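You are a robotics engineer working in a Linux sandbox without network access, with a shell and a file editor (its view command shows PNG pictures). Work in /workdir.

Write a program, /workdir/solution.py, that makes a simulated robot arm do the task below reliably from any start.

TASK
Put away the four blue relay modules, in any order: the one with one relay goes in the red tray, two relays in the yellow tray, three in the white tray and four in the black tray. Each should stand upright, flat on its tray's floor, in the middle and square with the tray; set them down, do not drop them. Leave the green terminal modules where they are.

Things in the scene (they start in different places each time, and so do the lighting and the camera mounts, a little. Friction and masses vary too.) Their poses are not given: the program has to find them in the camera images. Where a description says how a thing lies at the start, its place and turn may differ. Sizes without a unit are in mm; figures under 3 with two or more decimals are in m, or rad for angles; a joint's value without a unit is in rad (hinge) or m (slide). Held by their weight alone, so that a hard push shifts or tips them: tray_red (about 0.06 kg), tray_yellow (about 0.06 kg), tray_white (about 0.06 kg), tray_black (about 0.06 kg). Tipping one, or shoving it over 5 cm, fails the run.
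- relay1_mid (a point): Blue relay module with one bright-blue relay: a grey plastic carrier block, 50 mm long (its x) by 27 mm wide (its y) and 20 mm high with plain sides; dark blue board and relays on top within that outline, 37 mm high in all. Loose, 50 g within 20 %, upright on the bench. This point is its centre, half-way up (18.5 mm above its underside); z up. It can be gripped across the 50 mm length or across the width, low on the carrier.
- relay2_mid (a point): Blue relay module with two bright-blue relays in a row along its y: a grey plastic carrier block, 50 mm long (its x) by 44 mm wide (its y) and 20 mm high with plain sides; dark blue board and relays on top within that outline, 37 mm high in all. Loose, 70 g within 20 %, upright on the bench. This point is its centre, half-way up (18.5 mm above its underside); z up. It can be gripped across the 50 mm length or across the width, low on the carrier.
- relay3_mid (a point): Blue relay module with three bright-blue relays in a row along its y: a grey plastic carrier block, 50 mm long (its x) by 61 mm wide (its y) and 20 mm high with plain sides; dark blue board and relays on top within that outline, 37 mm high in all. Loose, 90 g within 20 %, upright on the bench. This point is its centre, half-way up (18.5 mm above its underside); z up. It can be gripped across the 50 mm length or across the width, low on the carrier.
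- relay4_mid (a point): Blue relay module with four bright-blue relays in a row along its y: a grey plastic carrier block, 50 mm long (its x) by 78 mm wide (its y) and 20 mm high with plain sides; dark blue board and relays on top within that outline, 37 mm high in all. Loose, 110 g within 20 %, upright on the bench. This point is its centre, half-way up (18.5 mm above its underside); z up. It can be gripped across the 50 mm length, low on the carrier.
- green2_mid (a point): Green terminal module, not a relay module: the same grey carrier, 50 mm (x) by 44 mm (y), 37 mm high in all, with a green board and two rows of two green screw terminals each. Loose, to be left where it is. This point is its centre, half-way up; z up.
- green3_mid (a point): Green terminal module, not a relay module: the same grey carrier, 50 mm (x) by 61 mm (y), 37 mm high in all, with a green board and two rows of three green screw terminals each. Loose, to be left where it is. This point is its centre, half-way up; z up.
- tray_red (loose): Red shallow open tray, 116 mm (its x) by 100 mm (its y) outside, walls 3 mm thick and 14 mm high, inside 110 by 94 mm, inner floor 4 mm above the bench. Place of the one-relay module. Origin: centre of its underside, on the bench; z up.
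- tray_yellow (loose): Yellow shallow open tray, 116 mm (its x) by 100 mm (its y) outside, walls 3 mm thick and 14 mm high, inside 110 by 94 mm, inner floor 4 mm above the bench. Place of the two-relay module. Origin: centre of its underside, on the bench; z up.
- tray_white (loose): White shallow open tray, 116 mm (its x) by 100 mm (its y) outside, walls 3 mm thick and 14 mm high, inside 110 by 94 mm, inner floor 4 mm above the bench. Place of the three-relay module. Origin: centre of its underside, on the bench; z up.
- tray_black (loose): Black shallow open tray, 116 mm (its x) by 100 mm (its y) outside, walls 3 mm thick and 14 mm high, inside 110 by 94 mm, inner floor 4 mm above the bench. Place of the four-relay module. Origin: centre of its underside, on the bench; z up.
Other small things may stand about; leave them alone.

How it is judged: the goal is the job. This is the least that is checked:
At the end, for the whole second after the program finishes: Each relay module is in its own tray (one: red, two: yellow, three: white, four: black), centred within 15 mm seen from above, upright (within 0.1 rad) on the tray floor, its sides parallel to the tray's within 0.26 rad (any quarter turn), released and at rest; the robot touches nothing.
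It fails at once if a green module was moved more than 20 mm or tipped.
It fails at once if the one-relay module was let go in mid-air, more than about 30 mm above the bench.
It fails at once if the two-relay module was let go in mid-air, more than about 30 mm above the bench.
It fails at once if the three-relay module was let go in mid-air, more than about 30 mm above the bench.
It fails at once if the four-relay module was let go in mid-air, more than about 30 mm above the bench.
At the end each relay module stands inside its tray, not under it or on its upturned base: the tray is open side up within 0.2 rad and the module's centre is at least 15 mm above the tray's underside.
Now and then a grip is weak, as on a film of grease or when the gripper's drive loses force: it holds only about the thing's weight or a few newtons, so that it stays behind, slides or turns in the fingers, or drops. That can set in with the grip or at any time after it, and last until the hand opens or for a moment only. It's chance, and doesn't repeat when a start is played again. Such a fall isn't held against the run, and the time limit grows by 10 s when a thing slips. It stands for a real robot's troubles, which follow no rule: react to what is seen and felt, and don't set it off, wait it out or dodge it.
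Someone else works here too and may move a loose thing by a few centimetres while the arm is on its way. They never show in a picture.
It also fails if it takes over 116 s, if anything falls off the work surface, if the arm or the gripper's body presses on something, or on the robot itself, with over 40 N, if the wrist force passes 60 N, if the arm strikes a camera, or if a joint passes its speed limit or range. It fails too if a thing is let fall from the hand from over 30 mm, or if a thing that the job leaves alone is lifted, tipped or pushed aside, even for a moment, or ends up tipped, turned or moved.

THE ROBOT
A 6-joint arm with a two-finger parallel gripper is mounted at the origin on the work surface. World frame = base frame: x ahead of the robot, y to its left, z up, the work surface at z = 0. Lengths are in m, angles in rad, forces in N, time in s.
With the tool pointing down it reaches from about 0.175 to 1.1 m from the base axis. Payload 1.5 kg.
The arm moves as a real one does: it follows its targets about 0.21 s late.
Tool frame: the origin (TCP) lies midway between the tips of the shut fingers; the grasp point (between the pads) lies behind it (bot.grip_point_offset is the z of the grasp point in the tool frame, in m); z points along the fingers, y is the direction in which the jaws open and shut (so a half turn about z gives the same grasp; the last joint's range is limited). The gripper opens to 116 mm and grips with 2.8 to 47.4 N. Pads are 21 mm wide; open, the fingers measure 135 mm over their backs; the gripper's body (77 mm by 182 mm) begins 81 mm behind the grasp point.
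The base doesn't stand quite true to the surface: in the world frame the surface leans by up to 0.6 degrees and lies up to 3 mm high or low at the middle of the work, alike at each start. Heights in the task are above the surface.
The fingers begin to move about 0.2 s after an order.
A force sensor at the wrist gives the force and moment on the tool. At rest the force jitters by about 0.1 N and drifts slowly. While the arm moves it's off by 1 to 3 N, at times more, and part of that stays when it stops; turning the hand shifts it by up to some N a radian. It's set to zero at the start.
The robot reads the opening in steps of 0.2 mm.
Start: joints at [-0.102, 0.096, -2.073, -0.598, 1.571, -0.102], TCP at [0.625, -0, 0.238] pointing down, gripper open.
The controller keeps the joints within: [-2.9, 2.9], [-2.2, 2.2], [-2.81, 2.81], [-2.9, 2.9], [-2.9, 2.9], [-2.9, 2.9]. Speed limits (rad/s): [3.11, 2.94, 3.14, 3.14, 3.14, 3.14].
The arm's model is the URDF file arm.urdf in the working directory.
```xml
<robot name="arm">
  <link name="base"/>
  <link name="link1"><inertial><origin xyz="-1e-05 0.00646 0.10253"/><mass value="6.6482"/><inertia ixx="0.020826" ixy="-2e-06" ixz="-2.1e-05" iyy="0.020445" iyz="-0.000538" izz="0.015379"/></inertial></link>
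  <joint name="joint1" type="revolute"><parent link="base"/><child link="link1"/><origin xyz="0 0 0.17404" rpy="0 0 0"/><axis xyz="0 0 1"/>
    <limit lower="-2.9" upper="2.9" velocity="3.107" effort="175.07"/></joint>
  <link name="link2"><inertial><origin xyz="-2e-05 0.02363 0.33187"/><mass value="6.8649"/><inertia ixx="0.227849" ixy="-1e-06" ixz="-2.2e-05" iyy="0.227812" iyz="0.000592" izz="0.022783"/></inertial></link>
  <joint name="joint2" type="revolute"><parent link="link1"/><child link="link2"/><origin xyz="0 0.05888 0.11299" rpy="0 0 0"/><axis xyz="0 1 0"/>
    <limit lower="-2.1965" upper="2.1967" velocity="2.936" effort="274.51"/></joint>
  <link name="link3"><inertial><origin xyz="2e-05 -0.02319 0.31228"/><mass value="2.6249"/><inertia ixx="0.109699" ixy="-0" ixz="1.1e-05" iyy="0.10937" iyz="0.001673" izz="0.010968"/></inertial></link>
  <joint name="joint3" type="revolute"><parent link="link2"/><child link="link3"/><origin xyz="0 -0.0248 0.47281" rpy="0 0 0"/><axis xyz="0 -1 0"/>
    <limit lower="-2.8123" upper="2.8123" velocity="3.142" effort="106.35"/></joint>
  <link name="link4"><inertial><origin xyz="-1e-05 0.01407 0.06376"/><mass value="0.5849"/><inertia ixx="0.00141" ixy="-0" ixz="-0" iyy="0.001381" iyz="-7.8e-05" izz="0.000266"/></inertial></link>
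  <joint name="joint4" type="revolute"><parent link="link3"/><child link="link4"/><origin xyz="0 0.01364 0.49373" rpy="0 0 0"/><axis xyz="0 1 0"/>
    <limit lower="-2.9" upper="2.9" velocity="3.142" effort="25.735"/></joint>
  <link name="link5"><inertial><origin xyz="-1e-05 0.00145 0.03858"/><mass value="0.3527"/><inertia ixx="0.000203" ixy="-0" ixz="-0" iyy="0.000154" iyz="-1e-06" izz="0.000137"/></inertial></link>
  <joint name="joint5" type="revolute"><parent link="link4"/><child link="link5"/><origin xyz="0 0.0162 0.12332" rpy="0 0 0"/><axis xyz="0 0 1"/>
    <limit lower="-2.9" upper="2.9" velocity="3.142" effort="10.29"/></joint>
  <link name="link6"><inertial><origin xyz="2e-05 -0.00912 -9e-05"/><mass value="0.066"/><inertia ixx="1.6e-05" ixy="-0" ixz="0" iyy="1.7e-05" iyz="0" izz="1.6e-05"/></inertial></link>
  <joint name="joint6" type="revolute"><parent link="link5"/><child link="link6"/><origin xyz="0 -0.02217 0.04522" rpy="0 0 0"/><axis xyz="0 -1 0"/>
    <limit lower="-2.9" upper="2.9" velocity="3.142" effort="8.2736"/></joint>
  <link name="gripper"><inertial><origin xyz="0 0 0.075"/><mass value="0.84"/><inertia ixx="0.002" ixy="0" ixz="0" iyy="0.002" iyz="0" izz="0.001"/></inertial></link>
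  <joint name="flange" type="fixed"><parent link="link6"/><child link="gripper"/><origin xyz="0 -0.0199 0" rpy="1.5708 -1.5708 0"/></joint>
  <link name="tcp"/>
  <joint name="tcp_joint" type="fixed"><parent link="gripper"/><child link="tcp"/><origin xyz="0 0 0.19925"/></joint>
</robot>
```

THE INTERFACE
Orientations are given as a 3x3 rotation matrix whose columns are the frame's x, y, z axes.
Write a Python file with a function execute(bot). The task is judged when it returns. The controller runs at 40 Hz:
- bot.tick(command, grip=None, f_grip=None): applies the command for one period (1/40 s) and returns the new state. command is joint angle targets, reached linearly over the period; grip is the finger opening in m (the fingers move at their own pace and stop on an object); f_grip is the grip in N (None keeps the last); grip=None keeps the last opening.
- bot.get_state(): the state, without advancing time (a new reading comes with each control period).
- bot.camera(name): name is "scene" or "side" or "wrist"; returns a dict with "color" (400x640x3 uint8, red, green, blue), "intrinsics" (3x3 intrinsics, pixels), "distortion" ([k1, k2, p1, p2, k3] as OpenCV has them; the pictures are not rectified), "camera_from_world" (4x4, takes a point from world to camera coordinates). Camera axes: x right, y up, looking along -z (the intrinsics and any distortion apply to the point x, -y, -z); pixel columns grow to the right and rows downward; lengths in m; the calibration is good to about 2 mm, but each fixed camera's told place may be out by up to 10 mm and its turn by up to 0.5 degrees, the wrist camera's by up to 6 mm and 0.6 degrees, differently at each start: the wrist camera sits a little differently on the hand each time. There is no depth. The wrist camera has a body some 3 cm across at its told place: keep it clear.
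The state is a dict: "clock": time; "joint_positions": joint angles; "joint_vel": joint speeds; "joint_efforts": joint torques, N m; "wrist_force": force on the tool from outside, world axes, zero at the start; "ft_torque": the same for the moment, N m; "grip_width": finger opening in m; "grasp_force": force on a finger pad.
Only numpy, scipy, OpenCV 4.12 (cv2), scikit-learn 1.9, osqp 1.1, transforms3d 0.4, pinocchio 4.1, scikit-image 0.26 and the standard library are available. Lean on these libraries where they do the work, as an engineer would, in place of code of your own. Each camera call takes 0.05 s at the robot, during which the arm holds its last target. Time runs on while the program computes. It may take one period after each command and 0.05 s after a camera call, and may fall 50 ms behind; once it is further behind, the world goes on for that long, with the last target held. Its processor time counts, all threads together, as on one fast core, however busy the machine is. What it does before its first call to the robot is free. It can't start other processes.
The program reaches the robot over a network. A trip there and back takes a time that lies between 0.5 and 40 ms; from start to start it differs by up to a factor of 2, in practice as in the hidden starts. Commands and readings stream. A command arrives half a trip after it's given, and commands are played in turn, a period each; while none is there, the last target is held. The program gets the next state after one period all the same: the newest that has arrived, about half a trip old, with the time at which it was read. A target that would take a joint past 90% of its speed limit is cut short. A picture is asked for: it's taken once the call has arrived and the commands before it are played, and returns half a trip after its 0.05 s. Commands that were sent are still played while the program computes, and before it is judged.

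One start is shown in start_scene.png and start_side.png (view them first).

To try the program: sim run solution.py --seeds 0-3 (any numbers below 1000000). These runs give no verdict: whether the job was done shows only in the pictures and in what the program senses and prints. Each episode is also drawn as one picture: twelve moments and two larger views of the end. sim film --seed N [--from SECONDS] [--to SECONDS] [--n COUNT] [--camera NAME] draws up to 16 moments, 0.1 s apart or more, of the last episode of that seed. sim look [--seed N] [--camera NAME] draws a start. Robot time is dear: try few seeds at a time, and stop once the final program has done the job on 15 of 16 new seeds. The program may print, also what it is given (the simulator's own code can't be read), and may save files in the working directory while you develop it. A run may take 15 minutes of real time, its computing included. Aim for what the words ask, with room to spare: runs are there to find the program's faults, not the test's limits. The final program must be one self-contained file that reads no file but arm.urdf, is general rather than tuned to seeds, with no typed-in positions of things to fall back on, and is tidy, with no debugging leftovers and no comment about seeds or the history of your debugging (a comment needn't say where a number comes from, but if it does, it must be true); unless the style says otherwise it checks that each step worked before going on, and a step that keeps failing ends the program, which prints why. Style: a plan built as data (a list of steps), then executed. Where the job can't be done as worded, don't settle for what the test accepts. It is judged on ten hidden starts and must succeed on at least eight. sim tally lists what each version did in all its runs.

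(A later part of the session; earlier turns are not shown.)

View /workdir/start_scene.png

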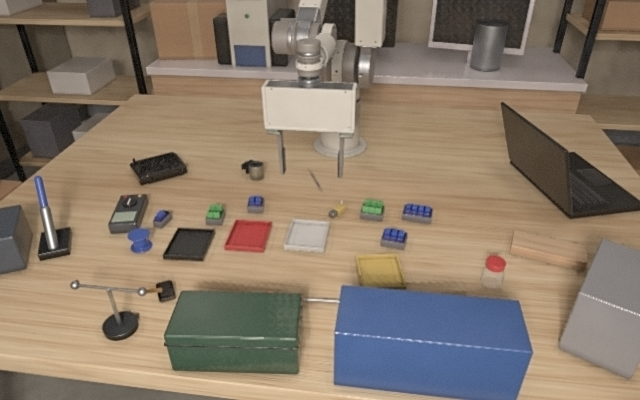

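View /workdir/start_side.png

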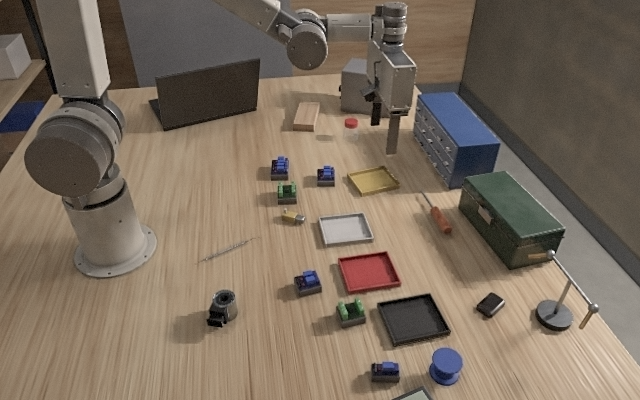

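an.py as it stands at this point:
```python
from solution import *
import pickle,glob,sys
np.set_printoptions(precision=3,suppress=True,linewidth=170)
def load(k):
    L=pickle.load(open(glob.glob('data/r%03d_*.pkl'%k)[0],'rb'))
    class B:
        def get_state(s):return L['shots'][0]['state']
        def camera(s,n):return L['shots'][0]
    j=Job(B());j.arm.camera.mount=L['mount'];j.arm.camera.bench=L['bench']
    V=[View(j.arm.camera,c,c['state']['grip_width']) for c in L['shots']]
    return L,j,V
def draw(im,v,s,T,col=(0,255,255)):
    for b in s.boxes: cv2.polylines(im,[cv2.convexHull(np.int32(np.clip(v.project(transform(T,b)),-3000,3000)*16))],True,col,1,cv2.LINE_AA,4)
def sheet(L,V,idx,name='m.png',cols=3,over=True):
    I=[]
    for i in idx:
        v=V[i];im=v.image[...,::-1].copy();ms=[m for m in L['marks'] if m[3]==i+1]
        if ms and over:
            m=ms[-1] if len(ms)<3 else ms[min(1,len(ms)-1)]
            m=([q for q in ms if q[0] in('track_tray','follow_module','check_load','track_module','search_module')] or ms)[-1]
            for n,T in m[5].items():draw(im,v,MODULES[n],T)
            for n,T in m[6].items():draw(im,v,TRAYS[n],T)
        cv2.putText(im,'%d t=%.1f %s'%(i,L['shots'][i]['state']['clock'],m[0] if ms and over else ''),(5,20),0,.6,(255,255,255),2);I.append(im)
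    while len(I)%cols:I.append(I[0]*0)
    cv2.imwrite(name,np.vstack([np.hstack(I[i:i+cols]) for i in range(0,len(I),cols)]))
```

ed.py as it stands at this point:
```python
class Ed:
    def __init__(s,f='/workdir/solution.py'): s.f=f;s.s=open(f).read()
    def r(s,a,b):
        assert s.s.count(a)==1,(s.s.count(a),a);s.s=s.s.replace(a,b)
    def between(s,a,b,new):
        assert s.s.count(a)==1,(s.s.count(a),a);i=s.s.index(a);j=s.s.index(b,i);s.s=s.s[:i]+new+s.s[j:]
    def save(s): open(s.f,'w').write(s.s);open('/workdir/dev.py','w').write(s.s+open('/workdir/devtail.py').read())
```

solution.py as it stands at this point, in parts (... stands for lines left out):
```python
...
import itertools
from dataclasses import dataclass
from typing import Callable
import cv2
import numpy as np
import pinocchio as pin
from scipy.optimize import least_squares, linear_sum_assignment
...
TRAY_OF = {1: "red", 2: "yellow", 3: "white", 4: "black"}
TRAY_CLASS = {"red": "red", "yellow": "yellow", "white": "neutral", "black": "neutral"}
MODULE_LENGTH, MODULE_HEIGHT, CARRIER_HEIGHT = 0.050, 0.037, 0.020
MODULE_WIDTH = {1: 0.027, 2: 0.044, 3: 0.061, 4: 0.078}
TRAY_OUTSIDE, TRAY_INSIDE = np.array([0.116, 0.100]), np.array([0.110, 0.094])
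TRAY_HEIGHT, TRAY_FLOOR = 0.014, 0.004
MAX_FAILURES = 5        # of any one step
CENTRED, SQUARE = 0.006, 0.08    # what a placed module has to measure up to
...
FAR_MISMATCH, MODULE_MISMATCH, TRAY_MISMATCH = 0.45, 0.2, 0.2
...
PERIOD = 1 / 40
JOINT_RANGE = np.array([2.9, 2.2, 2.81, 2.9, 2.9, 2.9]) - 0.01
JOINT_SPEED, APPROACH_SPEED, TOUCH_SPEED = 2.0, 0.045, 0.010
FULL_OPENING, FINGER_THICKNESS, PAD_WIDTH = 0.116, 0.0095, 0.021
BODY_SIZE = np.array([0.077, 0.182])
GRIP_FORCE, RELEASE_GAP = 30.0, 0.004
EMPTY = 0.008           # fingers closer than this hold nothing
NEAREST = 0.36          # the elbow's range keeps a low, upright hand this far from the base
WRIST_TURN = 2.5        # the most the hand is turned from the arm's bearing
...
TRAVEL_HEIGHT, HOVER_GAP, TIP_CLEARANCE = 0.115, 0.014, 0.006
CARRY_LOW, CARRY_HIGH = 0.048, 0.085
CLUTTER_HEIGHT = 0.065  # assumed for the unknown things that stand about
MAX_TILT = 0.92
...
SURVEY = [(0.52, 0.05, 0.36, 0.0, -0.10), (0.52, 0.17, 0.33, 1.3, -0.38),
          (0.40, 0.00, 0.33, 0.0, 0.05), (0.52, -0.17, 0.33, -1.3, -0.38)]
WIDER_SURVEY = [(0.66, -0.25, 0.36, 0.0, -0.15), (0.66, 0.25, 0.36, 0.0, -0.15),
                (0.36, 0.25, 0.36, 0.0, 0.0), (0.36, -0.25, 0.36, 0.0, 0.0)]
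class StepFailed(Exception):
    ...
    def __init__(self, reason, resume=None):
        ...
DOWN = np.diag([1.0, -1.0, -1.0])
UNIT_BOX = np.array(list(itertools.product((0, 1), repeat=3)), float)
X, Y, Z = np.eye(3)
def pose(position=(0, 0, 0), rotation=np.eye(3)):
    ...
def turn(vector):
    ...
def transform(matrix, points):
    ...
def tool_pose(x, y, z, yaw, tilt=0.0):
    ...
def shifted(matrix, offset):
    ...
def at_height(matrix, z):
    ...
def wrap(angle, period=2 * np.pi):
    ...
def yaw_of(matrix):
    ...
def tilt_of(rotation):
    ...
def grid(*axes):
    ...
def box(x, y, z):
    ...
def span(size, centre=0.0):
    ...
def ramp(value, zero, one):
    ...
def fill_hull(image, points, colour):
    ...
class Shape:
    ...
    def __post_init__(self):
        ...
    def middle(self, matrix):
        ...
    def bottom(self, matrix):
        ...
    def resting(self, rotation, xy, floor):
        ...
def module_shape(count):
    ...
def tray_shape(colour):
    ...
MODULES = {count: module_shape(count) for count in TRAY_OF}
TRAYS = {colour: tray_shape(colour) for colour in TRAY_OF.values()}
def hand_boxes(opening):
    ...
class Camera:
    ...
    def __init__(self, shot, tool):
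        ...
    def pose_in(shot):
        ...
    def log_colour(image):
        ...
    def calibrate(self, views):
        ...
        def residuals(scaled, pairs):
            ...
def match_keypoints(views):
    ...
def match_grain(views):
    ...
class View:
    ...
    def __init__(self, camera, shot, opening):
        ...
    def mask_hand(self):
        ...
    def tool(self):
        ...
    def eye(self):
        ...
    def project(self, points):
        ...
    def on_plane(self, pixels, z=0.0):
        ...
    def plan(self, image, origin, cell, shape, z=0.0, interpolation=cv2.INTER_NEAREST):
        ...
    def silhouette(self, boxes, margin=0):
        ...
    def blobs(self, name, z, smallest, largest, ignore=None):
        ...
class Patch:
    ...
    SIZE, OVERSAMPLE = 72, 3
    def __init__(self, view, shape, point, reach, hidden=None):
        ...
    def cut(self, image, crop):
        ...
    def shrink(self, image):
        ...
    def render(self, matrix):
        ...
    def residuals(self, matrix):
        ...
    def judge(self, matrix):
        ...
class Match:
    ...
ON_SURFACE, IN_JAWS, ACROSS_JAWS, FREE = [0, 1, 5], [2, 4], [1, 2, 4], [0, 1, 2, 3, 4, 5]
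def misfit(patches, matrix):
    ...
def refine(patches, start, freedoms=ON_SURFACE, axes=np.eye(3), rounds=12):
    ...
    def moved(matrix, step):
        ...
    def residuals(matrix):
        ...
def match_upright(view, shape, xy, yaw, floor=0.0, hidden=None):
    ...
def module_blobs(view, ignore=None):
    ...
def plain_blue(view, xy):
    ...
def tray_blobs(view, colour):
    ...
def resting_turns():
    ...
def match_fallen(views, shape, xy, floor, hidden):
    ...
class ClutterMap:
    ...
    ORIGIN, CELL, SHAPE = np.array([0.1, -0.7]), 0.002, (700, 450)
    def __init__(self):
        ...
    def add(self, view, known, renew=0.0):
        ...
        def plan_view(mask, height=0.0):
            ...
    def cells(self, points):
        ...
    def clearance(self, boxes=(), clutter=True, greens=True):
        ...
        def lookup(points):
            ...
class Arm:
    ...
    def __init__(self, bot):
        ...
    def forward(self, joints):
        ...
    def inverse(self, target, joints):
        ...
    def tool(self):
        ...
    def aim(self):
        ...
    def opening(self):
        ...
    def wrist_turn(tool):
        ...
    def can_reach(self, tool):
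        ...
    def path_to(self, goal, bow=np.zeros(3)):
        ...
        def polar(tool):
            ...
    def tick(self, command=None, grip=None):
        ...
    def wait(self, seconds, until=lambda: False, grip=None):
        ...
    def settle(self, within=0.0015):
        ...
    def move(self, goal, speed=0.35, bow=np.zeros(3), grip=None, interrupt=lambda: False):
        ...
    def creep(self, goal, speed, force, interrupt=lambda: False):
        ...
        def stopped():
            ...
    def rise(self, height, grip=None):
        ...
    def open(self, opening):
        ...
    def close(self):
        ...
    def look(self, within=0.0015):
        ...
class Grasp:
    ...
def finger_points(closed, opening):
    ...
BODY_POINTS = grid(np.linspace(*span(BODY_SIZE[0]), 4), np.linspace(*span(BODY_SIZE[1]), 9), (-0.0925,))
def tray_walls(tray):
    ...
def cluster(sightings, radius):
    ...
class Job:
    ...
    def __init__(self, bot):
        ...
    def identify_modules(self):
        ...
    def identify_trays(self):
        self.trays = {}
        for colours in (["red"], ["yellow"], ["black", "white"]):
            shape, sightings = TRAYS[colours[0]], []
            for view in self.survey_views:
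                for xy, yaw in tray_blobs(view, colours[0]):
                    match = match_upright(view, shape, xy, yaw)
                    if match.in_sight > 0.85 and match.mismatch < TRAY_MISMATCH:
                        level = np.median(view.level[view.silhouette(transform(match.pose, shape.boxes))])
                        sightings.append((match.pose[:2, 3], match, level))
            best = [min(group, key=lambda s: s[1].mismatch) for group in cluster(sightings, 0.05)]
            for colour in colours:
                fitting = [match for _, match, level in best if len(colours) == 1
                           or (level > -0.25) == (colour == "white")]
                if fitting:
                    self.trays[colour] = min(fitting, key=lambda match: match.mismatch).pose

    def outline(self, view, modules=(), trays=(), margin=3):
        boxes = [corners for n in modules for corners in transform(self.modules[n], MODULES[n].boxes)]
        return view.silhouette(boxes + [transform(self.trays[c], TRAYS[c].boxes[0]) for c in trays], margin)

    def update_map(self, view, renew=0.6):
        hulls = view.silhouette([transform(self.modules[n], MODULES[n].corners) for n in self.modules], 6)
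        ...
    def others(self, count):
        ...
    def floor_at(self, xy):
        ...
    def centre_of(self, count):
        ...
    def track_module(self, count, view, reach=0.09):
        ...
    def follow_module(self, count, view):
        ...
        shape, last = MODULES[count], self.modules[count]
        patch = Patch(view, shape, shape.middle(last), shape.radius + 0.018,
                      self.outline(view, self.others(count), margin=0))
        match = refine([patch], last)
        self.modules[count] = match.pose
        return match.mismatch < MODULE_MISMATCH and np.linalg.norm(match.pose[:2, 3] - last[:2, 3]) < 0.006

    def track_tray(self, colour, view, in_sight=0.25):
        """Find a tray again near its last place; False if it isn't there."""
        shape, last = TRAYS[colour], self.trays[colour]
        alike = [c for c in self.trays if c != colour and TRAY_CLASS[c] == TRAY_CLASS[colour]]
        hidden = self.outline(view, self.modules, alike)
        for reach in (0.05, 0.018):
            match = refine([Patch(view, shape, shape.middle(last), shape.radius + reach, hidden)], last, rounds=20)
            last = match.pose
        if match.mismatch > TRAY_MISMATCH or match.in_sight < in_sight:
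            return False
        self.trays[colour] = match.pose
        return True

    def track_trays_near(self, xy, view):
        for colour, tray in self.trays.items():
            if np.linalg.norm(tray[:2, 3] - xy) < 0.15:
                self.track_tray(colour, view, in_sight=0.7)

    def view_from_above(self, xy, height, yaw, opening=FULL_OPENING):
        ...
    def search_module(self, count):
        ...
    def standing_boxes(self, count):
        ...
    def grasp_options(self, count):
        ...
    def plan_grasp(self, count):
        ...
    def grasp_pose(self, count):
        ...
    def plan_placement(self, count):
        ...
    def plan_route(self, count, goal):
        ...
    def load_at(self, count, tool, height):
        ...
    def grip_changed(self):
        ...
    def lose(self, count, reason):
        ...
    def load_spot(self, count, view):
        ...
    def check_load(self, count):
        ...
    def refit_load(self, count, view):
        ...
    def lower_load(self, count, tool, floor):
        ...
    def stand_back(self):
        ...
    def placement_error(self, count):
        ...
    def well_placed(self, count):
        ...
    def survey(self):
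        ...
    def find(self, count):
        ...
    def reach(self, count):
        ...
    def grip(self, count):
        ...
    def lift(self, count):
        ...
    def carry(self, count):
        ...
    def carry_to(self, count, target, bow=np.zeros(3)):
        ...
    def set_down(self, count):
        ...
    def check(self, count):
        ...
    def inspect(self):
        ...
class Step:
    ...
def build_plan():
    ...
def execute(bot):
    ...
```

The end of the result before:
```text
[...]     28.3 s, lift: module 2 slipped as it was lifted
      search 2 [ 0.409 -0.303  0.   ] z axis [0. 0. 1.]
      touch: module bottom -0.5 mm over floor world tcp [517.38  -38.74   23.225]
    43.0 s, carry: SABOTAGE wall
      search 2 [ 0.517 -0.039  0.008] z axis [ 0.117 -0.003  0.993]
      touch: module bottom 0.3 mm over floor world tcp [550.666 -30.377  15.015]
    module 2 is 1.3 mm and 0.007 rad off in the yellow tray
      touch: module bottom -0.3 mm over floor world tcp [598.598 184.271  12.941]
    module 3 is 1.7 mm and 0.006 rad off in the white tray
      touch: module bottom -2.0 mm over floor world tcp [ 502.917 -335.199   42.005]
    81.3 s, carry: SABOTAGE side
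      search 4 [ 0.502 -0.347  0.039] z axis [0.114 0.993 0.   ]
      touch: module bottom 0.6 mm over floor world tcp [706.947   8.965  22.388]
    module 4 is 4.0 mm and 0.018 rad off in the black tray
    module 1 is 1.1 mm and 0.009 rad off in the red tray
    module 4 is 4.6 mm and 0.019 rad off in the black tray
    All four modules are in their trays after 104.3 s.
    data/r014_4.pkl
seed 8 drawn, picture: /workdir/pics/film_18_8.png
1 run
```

```bash
cd /workdir; python - <<'E'
from an import *
for k,t0 in((11,40.7),(13,43.2),(13,108.5),(14,28.3)):
  L,j,V=load(k);print(k)
  print(' | '.join('%.0f z%.0f w%.1f F%.0f fz%.1f'%((s['clock']-t0)*100,j.arm.forward(s['joint_positions'])[2,3]*1e3,s['grip_width']*1e3,s['grasp_force'],s['wrist_force'][2]) for c,g,s in L['ticks'][::2] if t0-1.25<s['clock']<t0-.1))
E
```

View /workdir/pics/film_17_5.png

```text
11
-120 z13 w43.8 F30 fz0.6 | -115 z13 w43.8 F30 fz0.6 | -110 z13 w43.8 F30 fz0.6 | -105 z13 w43.8 F30 fz0.6 | -92 z13 w43.8 F30 fz0.1 | -87 z13 w44.0 F12 fz-1.0 | -82 z13 w44.0 F10 fz-0.9 | -77 z13 w44.0 F10 fz-0.7 | -72 z13 w44.0 F10 fz-0.8 | -67 z13 w44.0 F10 fz-1.4 | -62 z15 w44.0 F10 fz-2.3 | -57 z18 w44.0 F10 fz-2.4 | -52 z24 w44.0 F10 fz-2.2 | -47 z30 w43.8 F10 fz-2.3 | -42 z38 w43.3 F10 fz-1.9 | -37 z44 w38.7 F0 fz-0.9 | -32 z50 w29.2 F10 fz-0.5 | -27 z54 w19.9 F0 fz-0.5 | -22 z57 w8.0 F0 fz-0.2 | -17 z59 w2.9 F0 fz0.0 | -12 z59 w0.9 F0 fz-0.7
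13
-124 z14 w44.0 F0 fz0.1 | -119 z14 w39.8 F0 fz0.2 | -114 z14 w33.8 F0 fz0.2 | -109 z14 w27.6 F0 fz0.2 | -104 z14 w26.7 F30 fz0.4 | -99 z14 w26.7 F30 fz0.4 | -94 z14 w26.7 F30 fz0.4 | -89 z14 w27.0 F13 fz0.3 | -76 z14 w27.0 F2 fz0.2 | -71 z14 w27.0 F2 fz0.2 | -66 z14 w27.0 F2 fz0.2 | -61 z14 w27.0 F2 fz0.2 | -56 z14 w27.0 F2 fz0.3 | -51 z14 w27.0 F2 fz-1.2 | -46 z16 w27.0 F2 fz0.2 | -41 z20 w27.0 F2 fz-1.0 | -36 z25 w26.7 F2 fz-1.2 | -31 z33 w15.2 F0 fz-0.2 | -26 z40 w12.4 F2 fz1.4 | -21 z47 w6.4 F0 fz0.7 | -16 z53 w2.2 F0 fz0.1 | -11 z56 w0.7 F0 fz0.3
13
-122 z11 w59.9 F0 fz-0.1 | -117 z11 w53.7 F0 fz-0.1 | -112 z11 w49.7 F30 fz0.8 | -107 z11 w49.7 F30 fz1.3 | -102 z11 w49.7 F30 fz1.3 | -97 z11 w49.7 F30 fz1.3 | -92 z11 w49.9 F13 fz0.2 | -79 z11 w49.9 F5 fz0.2 | -74 z11 w49.9 F5 fz0.2 | -69 z11 w49.9 F5 fz0.1 | -64 z11 w49.9 F5 fz0.2 | -59 z11 w49.9 F5 fz-0.4 | -54 z11 w49.9 F5 fz-1.2 | -49 z14 w49.9 F5 fz-1.8 | -44 z18 w49.9 F5 fz-1.1 | -39 z25 w45.1 F0 fz1.6 | -34 z33 w32.0 F0 fz-0.3 | -29 z41 w19.0 F0 fz0.7 | -24 z48 w7.3 F0 fz0.4 | -19 z53 w2.7 F0 fz0.2 | -14 z56 w0.9 F0 fz0.7
14
-123 z10 w67.0 F0 fz0.1 | -118 z10 w62.8 F0 fz0.1 | -112 z10 w57.0 F0 fz0.0 | -107 z10 w50.6 F0 fz0.1 | -103 z10 w49.7 F30 fz0.3 | -98 z10 w49.7 F30 fz0.5 | -93 z10 w49.7 F30 fz0.5 | -88 z10 w49.7 F30 fz0.9 | -74 z10 w49.9 F3 fz0.3 | -69 z10 w49.9 F3 fz0.2 | -64 z10 w49.9 F3 fz0.3 | -59 z10 w49.9 F3 fz0.3 | -54 z10 w49.9 F3 fz0.2 | -49 z11 w49.9 F3 fz-0.8 | -44 z12 w49.9 F3 fz-0.6 | -39 z16 w49.9 F3 fz-0.9 | -34 z22 w49.7 F3 fz-0.9 | -29 z29 w38.0 F0 fz-0.9 | -24 z37 w25.0 F0 fz0.3 | -19 z44 w12.2 F0 fz-0.2 | -14 z49 w4.2 F0 fz0.9
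```

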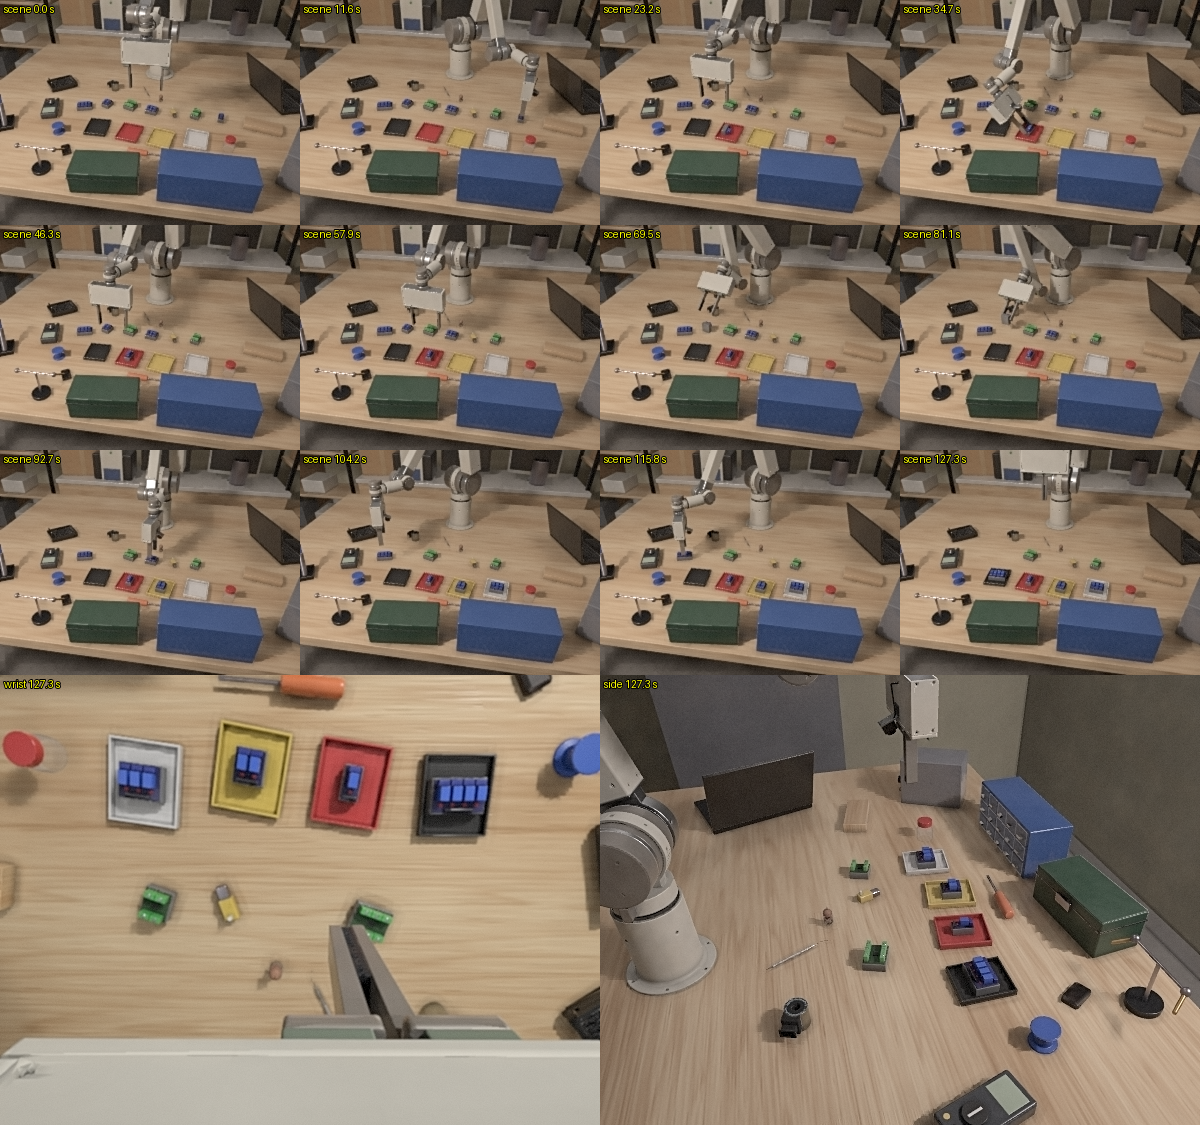

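```bash
cd /workdir; python - <<'E'
from ed import Ed
e=Ed()
e.between("            best = [min(group, key=lambda s","    def outline(",'''            places = [min(group, key=lambda s: s[1].mismatch) for group in cluster(sightings, 0.05)]
            best = sorted(places, key=lambda s: s[1].mismatch)[:len(colours)]
            best.sort(key=lambda s: s[2])       # of the two colourless trays, the darker one first
            if len(best) == len(colours) and np.all(np.diff([level for _, _, level in best]) > 0.25):
                self.trays.update({colour: match.pose for colour, (_, match, _) in zip(colours, best)})

''')
e.save()
E
for s in $(seq 100 139); do sim look --seed $s --camera wrist; done | awk '{print $2}' >> l.txt
cat > t10.py <<'E'
from an import *
L,j,V=load(4);rows=[];I=[]
for f in open('l.txt'):
    shot=dict(L['shots'][0]);shot['color']=cv2.imread(f.strip())[...,::-1].copy();cam=Camera(shot,j.arm.forward(shot['state']['joint_positions']));cam.bench=L['bench'];v=View(cam,shot,.116);o=[];worst=0
    for c in('red','yellow','black'):
        for xy,yaw in tray_blobs(v,c):
            m=match_upright(v,TRAYS[c],xy,yaw)
            if m.in_sight>.85:o.append('%s %.2f'%(c[0],m.mismatch)+(' L%.2f'%np.median(v.level[v.silhouette(transform(m.pose,TRAYS[c].boxes))]) if c=='black' else ''));worst=max(worst,m.mismatch)
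    for xy,yaw in module_blobs(v):
        ms=[match_upright(v,s,xy,yaw) for s in MODULES.values()];k=np.argsort([m.mismatch for m in ms])
        if ms[k[0]].in_sight>.95:o.append('m%d %.2f/%.2f%s'%(k[0]+1,ms[k[0]].mismatch,ms[k[1]].mismatch,'P'*int(plain_blue(v,xy))));worst=max(worst,ms[k[0]].mismatch/2)
    print(f.strip()[-7:-4],np.round(cam.wood,2),' | '.join(o))
    I.append((worst,np.hstack([v.image[...,::-1],np.uint8(255*np.dstack([v.classes[n] for n in('neutral','yellow','red')])),np.uint8(255*np.dstack([v.classes['blue'],v.clutter*.5,v.classes['bright']]))])))
I.sort(key=lambda a:-a[0]);cv2.imwrite('m.png',np.vstack([a[1] for a in I[:4]]))
rng=np.random.default_rng(0);E=[]
for k in (4,5,6,7,8,9):
    L,j,V=load(k)
    for m in L['marks']:
        if m[0]=='track_tray':
            j.modules=m[5]
            for r in range(2):
                j.trays=dict(m[6]);a=rng.uniform(0,6.3);T=m[6][m[1]];j.trays[m[1]]=pose(T[:3,3]+.04*np.array([np.cos(a),np.sin(a),0]),turn(rng.uniform(-.3,.3)*Z)@T[:3,:3])
                ok=j.track_tray(m[1],V[m[3]-1]);d=np.linalg.norm(j.trays[m[1]][:3,3]-T[:3,3]);E.append(d)
                if d>.003:print(k,m[1],m[3],ok,d)
print(len(E),np.median(E))
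E
OMP_NUM_THREADS=1 python t10.py
```

View /workdir/m.png

```text
k_8 [0.34 0.14] r 0.01 | y 0.01 | b 0.02 L-0.82 | b 0.01 L0.20 | m2 0.02/0.21 | m4 0.02/0.13
k_9 [0.32 0.11] y 0.01 | b 0.00 L0.22 | b 0.00 L-0.77
_10 [0.33 0.1 ] r 0.00 | y 0.00 | b 0.07 L-0.70 | b 0.01 L0.09 | m1 0.07/0.42 | m3 0.04/0.10
_11 [0.33 0.12] r 0.00 | y 0.01 | b 0.01 L0.17 | b 0.01 L-0.76
_12 [0.33 0.11] b 0.03 L-0.82 | b 0.00 L0.20 | m3 0.02/0.12 | m4 0.02/0.09
_13 [0.31 0.09] r 0.00 | y 0.02 | b 0.00 L-0.85 | m2 0.02/0.14 | m1 0.02/0.39
_14 [0.33 0.15] r 0.01 | y 0.01 | b 0.00 L0.18 | b 0.02 L-0.81
_15 [0.3 0.1] r 0.01 | y 0.01 | b 0.00 L0.18 | b 0.11 L-0.73 | m3 0.04/0.10
_16 [0.31 0.12] r 0.01 | y 0.01 | b 0.00 L0.18 | b 0.01 L-0.61 | m2 0.03/0.13
_17 [0.3  0.09] y 0.01 | b 0.02 L-0.80 | b 0.01 L0.19 | m1 0.05/0.42 | m3 0.03/0.11
_18 [0.3  0.11] r 0.02 | y 0.01 | b 0.01 L-0.87 | m1 0.02/0.35
_19 [0.35 0.15] y 0.01 | b 0.00 L0.13 | m3 0.02/0.11 | m1 0.04/0.28
_20 [0.35 0.12] r 0.00 | y 0.01 | b 0.00 L0.08 | b 0.03 L-0.75 | m2 0.03/0.19 | m3 0.02/0.12
_21 [0.31 0.11] r 0.01 | y 0.01 | b 0.01 L-0.83 | m2 0.01/0.22
_22 [0.33 0.14] r 0.00 | y 0.00 | b 0.00 L0.13 | b 0.04 L-0.90 | m3 0.02/0.12 | m1 0.06/0.37 | m4 0.03/0.08
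_23 [0.37 0.13] r 0.00 | y 0.00 | b 0.05 L-0.79 | b 0.01 L0.14 | m1 0.03/0.37
_24 [0.35 0.12] r 0.00 | y 0.00 | b 0.05 L-0.83 | m2 0.07/0.13 | m3 0.03/0.11
_25 [0.31 0.09] r 0.01 | y 0.00 | b 0.02 L-0.88 | b 0.01 L0.08
_26 [0.32 0.13] r 0.00 | b 0.00 L0.13 | b 0.04 L-0.74
_27 [0.33 0.09] r 0.00 | y 0.01 | b 0.00 L0.18 | b 0.02 L-0.83 | m4 0.01/0.12
_28 [0.33 0.12] r 0.01 | y 0.00 | b 0.00 L0.18 | b 0.06 L-0.79 | m2 0.03/0.13
_29 [0.35 0.13] r 0.01 | y 0.01 | b 0.02 L-0.87 | b 0.00 L0.14 | m4 0.02/0.10
_30 [0.34 0.13] r 0.01 | y 0.01 | b 0.02 L-0.71 | m2 0.03/0.15
_31 [0.38 0.13] r 0.00 | y 0.00 | b 0.01 L0.14 | m2 0.03/0.20
_32 [0.34 0.13] r 0.01 | y 0.01 | b 0.00 L0.19 | b 0.04 L-0.79 | m3 0.02/0.12 | m1 0.02/0.39
_33 [0.34 0.11] r 0.01 | y 0.01 | b 0.01 L-0.79 | b 0.01 L0.13 | m4 0.05/0.10 | m1 0.04/0.32
_34 [0.32 0.12] y 0.01 | b 0.01 L-0.73 | b 0.00 L0.22 | m1 0.03/0.37
_35 [0.3 0.1] r 0.00 | b 0.01 L0.19 | b 0.03 L-0.83
_36 [0.32 0.11] r 0.01 | y 0.01 | b 0.01 L-0.84 | b 0.03 L0.15 | m1 0.04/0.28
_37 [0.38 0.15] r 0.00 | y 0.01 | b 0.03 L-0.83 | b 0.00 L0.17 | m1 0.10/0.10 | m1 0.03/0.36
_38 [0.34 0.12] r 0.00 | y 0.00 | b 0.00 L0.13 | b 0.03 L-0.98 | m2 0.02/0.21
_39 [0.33 0.14] r 0.02 | y 0.02 | b 0.02 L-0.99 | b 0.00 L0.20 | m4 0.01/0.11 | m1 0.03/0.11
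_40 [0.36 0.12] r 0.00 | y 0.01 | b 0.02 L-0.84 | b 0.02 L0.11 | m1 0.03/0.35
_41 [0.33 0.12] r 0.01 | y 0.01 | b 0.00 L0.18 | b 0.01 L-0.94 | m3 0.01/0.12 | m2 0.04/0.14
_42 [0.35 0.15] r 0.00 | y 0.00 | b 0.00 L0.22 | b 0.03 L-0.79 | m1 0.04/0.32
_43 [0.33 0.13] r 0.02 | y 0.01 | b 0.00 L0.19 | b 0.02 L-0.84 | m2 0.02/0.06
_44 [0.34 0.1 ] r 0.01 | y 0.00 | b 0.00 L0.16 | b 0.01 L-0.81 | m2 0.03/0.17 | m4 0.01/0.13
_45 [0.35 0.11] r 0.00 | y 0.01 | b 0.01 L0.08 | b 0.02 L-0.77 | m3 0.01/0.13
_46 [0.31 0.1 ] r 0.00 | b 0.00 L0.06 | b 0.02 L-0.95 | m4 0.02/0.10
_47 [0.33 0.12] y 0.00 | b 0.02 L-0.67 | b 0.00 L0.16 | m4 0.02/0.11 | m1 0.04/0.26
_48 [0.31 0.09] b 0.03 L-1.04 | m2 0.03/0.21 | m1 0.04/0.35
_49 [0.35 0.12] r 0.00 | y 0.01 | b 0.04 L-0.67 | b 0.00 L0.16 | m2 0.02/0.08 | m1 0.17/0.40 | m3 0.09/0.16
_50 [0.33 0.11] r 0.00 | y 0.01 | b 0.00 L0.14
_51 [0.37 0.11] r 0.00 | y 0.00 | b 0.00 L0.12 | b 0.04 L-0.89 | m1 0.04/0.35 | m2 0.02/0.22 | m3 0.02/0.12
_52 [0.33 0.13] r 0.01 | y 0.01 | b 0.02 L-0.79 | b 0.01 L0.18 | m4 0.01/0.13
_53 [0.34 0.13] y 0.01 | b 0.00 L0.12 | b 0.01 L-0.87 | m4 0.02/0.13 | m2 0.01/0.15
_54 [0.35 0.11] r 0.00 | y 0.00 | b 0.05 L-0.80 | b 0.00 L0.24 | m3 0.02/0.10 | m2 0.03/0.17
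_55 [0.33 0.12] r 0.01 | y 0.00 | b 0.02 L0.19 | b 0.05 L-0.72 | m2 0.02/0.18
_56 [0.33 0.12] r 0.01 | y 0.00 | b 0.03 L-0.87 | b 0.00 L0.23 | m3 0.03/0.03
_57 [0.31 0.13] r 0.01 | y 0.01 | b 0.00 L0.11 | b 0.03 L-0.78 | m3 0.03/0.13 | m4 0.03/0.10
_58 [0.32 0.12] r 0.01 | y 0.01 | b 0.00 L0.20 | b 0.00 L-0.70 | m4 0.02/0.13
_59 [0.33 0.1 ] r 0.01 | y 0.01 | b 0.01 L0.23 | b 0.01 L-0.78 | m1 0.02/0.31 | m2 0.02/0.16 | m4 0.01/0.11
6 white 7 True 0.003355765198090318
6 black 36 False 0.03999999999999996
6 black 36 False 0.040000000000000015
7 black 35 False 0.04
7 black 35 False 0.039999999999999966
9 black 36 False 0.04000000000000002
9 black 36 False 0.040000000000000036
166 0.00013065043596748526
```

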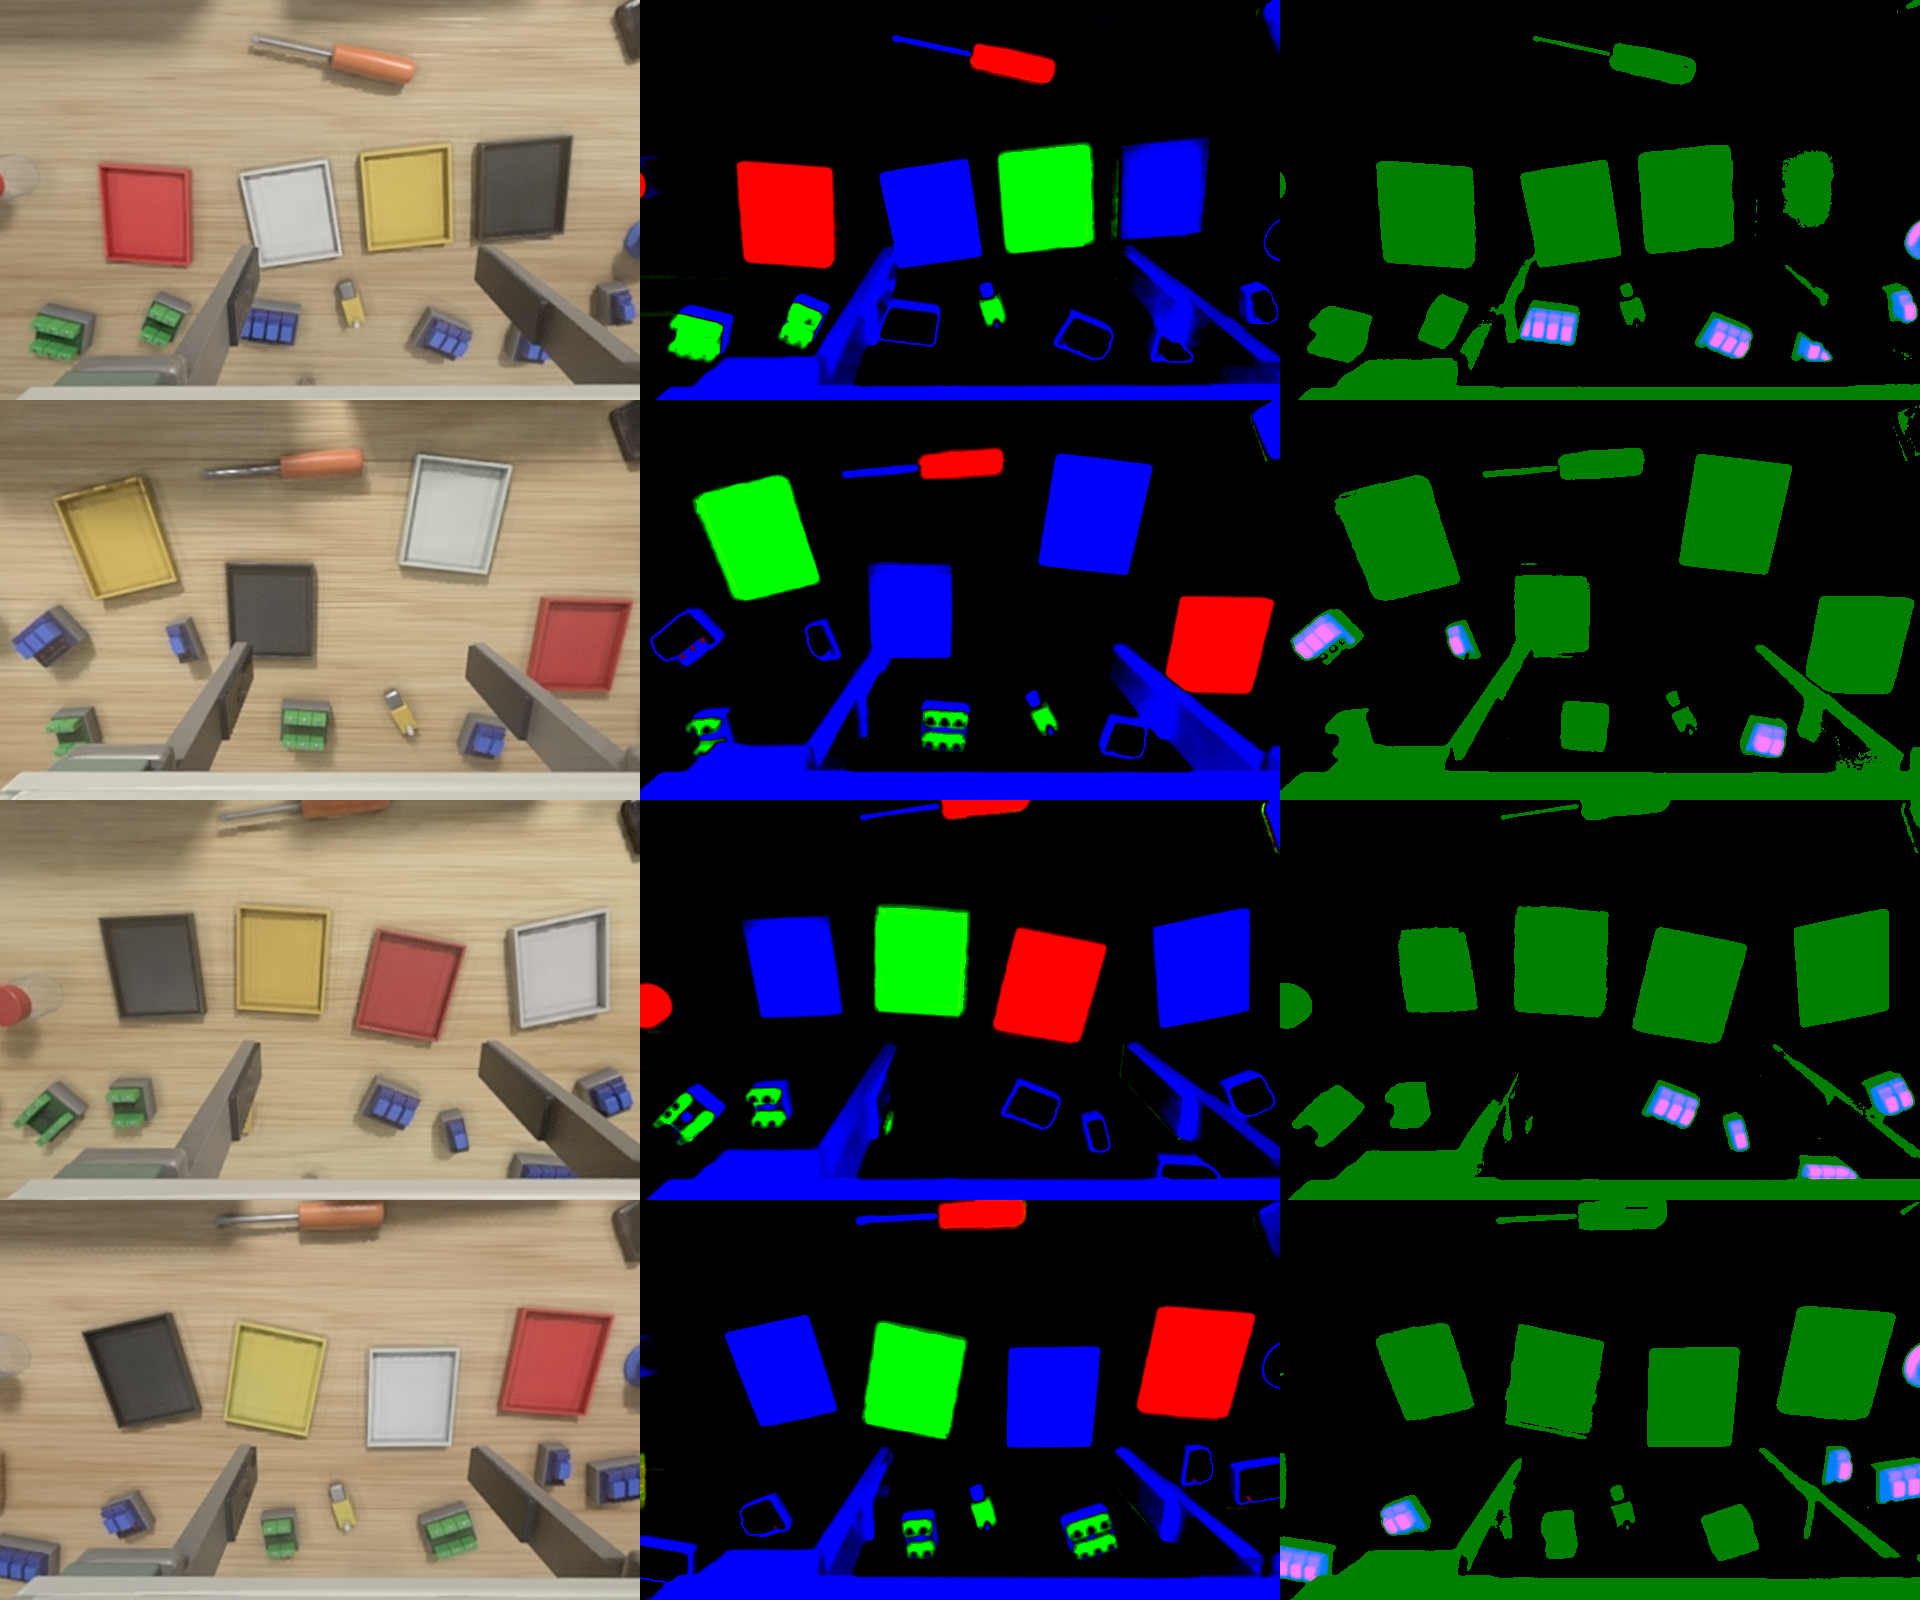

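```bash
cd /workdir; python - <<'E'
from ed import Ed
e=Ed()
e.r("def blobs(self, name, z, smallest, largest, ignore=None):","def blobs(self, name, z, smallest, largest, ignore=None, whole=False):")
e.r('''        for outline in cv2.findContours(mask, cv2.RETR_EXTERNAL, cv2.CHAIN_APPROX_SIMPLE)[0]:
''','''        inner = cv2.erode(np.uint8(self.visible), np.ones((7, 7)), borderValue=0)
        for outline in cv2.findContours(mask, cv2.RETR_EXTERNAL, cv2.CHAIN_APPROX_SIMPLE)[0]:
            if whole and not inner[outline[:, 0, 1], outline[:, 0, 0]].all():
                continue
''')
e.r('''def module_blobs(view, ignore=None):
    return view.blobs("blue", 0.025, 1.5e-4, 8e-3, ignore)''','''def module_blobs(view, ignore=None, whole=False):
    return view.blobs("blue", 0.025, 1.5e-4, 8e-3, ignore, whole)''')
e.r("            for xy, yaw in module_blobs(view):\n","            for xy, yaw in module_blobs(view, whole=True):      # part of a module looks like a smaller one\n")
e.r('''                best = min(matches, key=lambda match: match.mismatch)
                if best.in_sight > 0.95:
                    sightings.append((best.pose[:2, 3], matches))
        groups = cluster(sightings, 0.02)
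        costs = np.array([np.mean(''','''                sightings.append((xy, matches))
        groups = cluster(sightings, 0.03)
        costs = np.array([np.median(''')
e.r("0.45, 0.2, 0.2","0.45, 0.2, 0.3")
e.r("        self.classes = {\n","        self.clutter |= cool > 0.6\n        self.classes = {\n")
e.r("0.048, 0.085","0.050, 0.085")
e.r('''                job.stand_back()
                return''','''                with contextlib.suppress(StepFailed):
                    job.stand_back()
                return''')
e.r("import itertools\n","import contextlib\nimport itertools\n")
e.save()
E
python - <<'E'
from an import *
for k in range(1,15):
    L,j,V=load(k);j.survey_views=V[1:6];j.identify_modules();j.identify_trays();m=L['marks'][0]
    d=[np.linalg.norm(j.modules[n][:2,3]-m[5][n][:2,3]) for n in MODULES]+[np.linalg.norm(j.trays[n][:2,3]-m[6][n][:2,3]) for n in TRAYS]
    out=[]
    for a,b in zip([q for q in L['marks'] if q[0]=='plan_route'],[q for q in L['marks'] if q[0]=='carry']):
        z=[(np.linalg.inv(L['bench'])@j.arm.forward(s['joint_positions']))[2,3] for c,g,s in L['ticks'] if a[2]<s['clock']<b[2]]
        if z:out.append('%.0f-%.0f'%(min(z)*1e3,max(z)*1e3))
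    print(k,round(max(d)*1e3,1),out)
E
cat > drop.py <<'E'

CARRY_LOW=CARRY_HIGH=0.026
_tick=Arm.tick;ST=dict(t=None,n=0)
DROPS={1:('carry',1.3),2:('lower',.2),4:('carry',1.5)}
def tick(self,command=None,grip=None):
    if ST['t'] is not None and self.state['clock']>ST['t']:
        ST['n']+=1;grip=ST['w']+.003 if ST['n']<8 else 0.
        if ST['n']>=8:ST.update(t=None,n=0);print('DROP at',self.tool[:3,3])
    _tick(self,command,grip)
Arm.tick=tick
def arm(name,kind):
    f=getattr(Job,name)
    def g(self,n,*a):
        if DROPS.get(n,(0,))[0]==kind:ST.update(t=self.arm.state['clock']+DROPS.pop(n)[1],w=self.arm.opening)
        return f(self,n,*a)
    setattr(Job,name,g)
arm('carry','carry');arm('lower_load','lower')
E
cat dev.py drop.py > s4.py; sim run s4.py --seeds 4
```

```text
1 2.3 ['51-53', '51-53', '51-53', '51-53']
2 7.0 ['51-53', '51-53', '51-53', '51-53']
3 1.1 ['51-54', '51-53', '51-53', '51-53']
4 1.2 ['51-53', '51-53', '51-53', '51-53']
5 2.5 ['51-53', '51-53', '51-53', '51-53']
6 1.3 ['51-52', '51-54', '51-53', '51-53']
7 1.3 ['51-53', '51-54', '51-53', '51-53']
8 1.2 ['51-53', '51-53', '50-53', '51-53']
9 1.2 ['51-53', '51-53', '51-53', '51-53']
10 0.8 []
11 1.6 ['52-54']
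12 0.1 ['60-65', '53-55', '56-60', '53-55']
13 0.6 ['62-72', '54-54', '62-73', '53-55', '53-55']
14 0.1 ['53-55', '58-61', '52-55', '63-86']
seed 4: stopped at 20.31 s: the force at the wrist passed 60 N (20.31 s, 1.62 s of it while the program computed)
  peaks (forces smoothed over 0.04 s; joint_speed as a share of its limit): {'wrist_N': 60.72, 'joint_speed': 0.56}
  printed:
    t=6.4 mount [-1.053  2.564 -4.628] [1.822 1.752 5.427] bench z(.55,0) 3.4 [ 2.367 -2.643]
    DROP at [ 0.558 -0.323  0.033]
    14.5 s, set down: the grip on module 1 gave way
    module 1 has slid 11 mm and turned 0.12 rad in the fingers
    14.8 s, carry: the grip on module 1 gave way
    module 1 has slid 12 mm and turned 0.14 rad in the fingers
    17.9 s, set down: module 1 met something well above the floor
    data/r015_491.pkl
seed 4 drawn, picture: /workdir/pics/film_19_4.png
1 run
```

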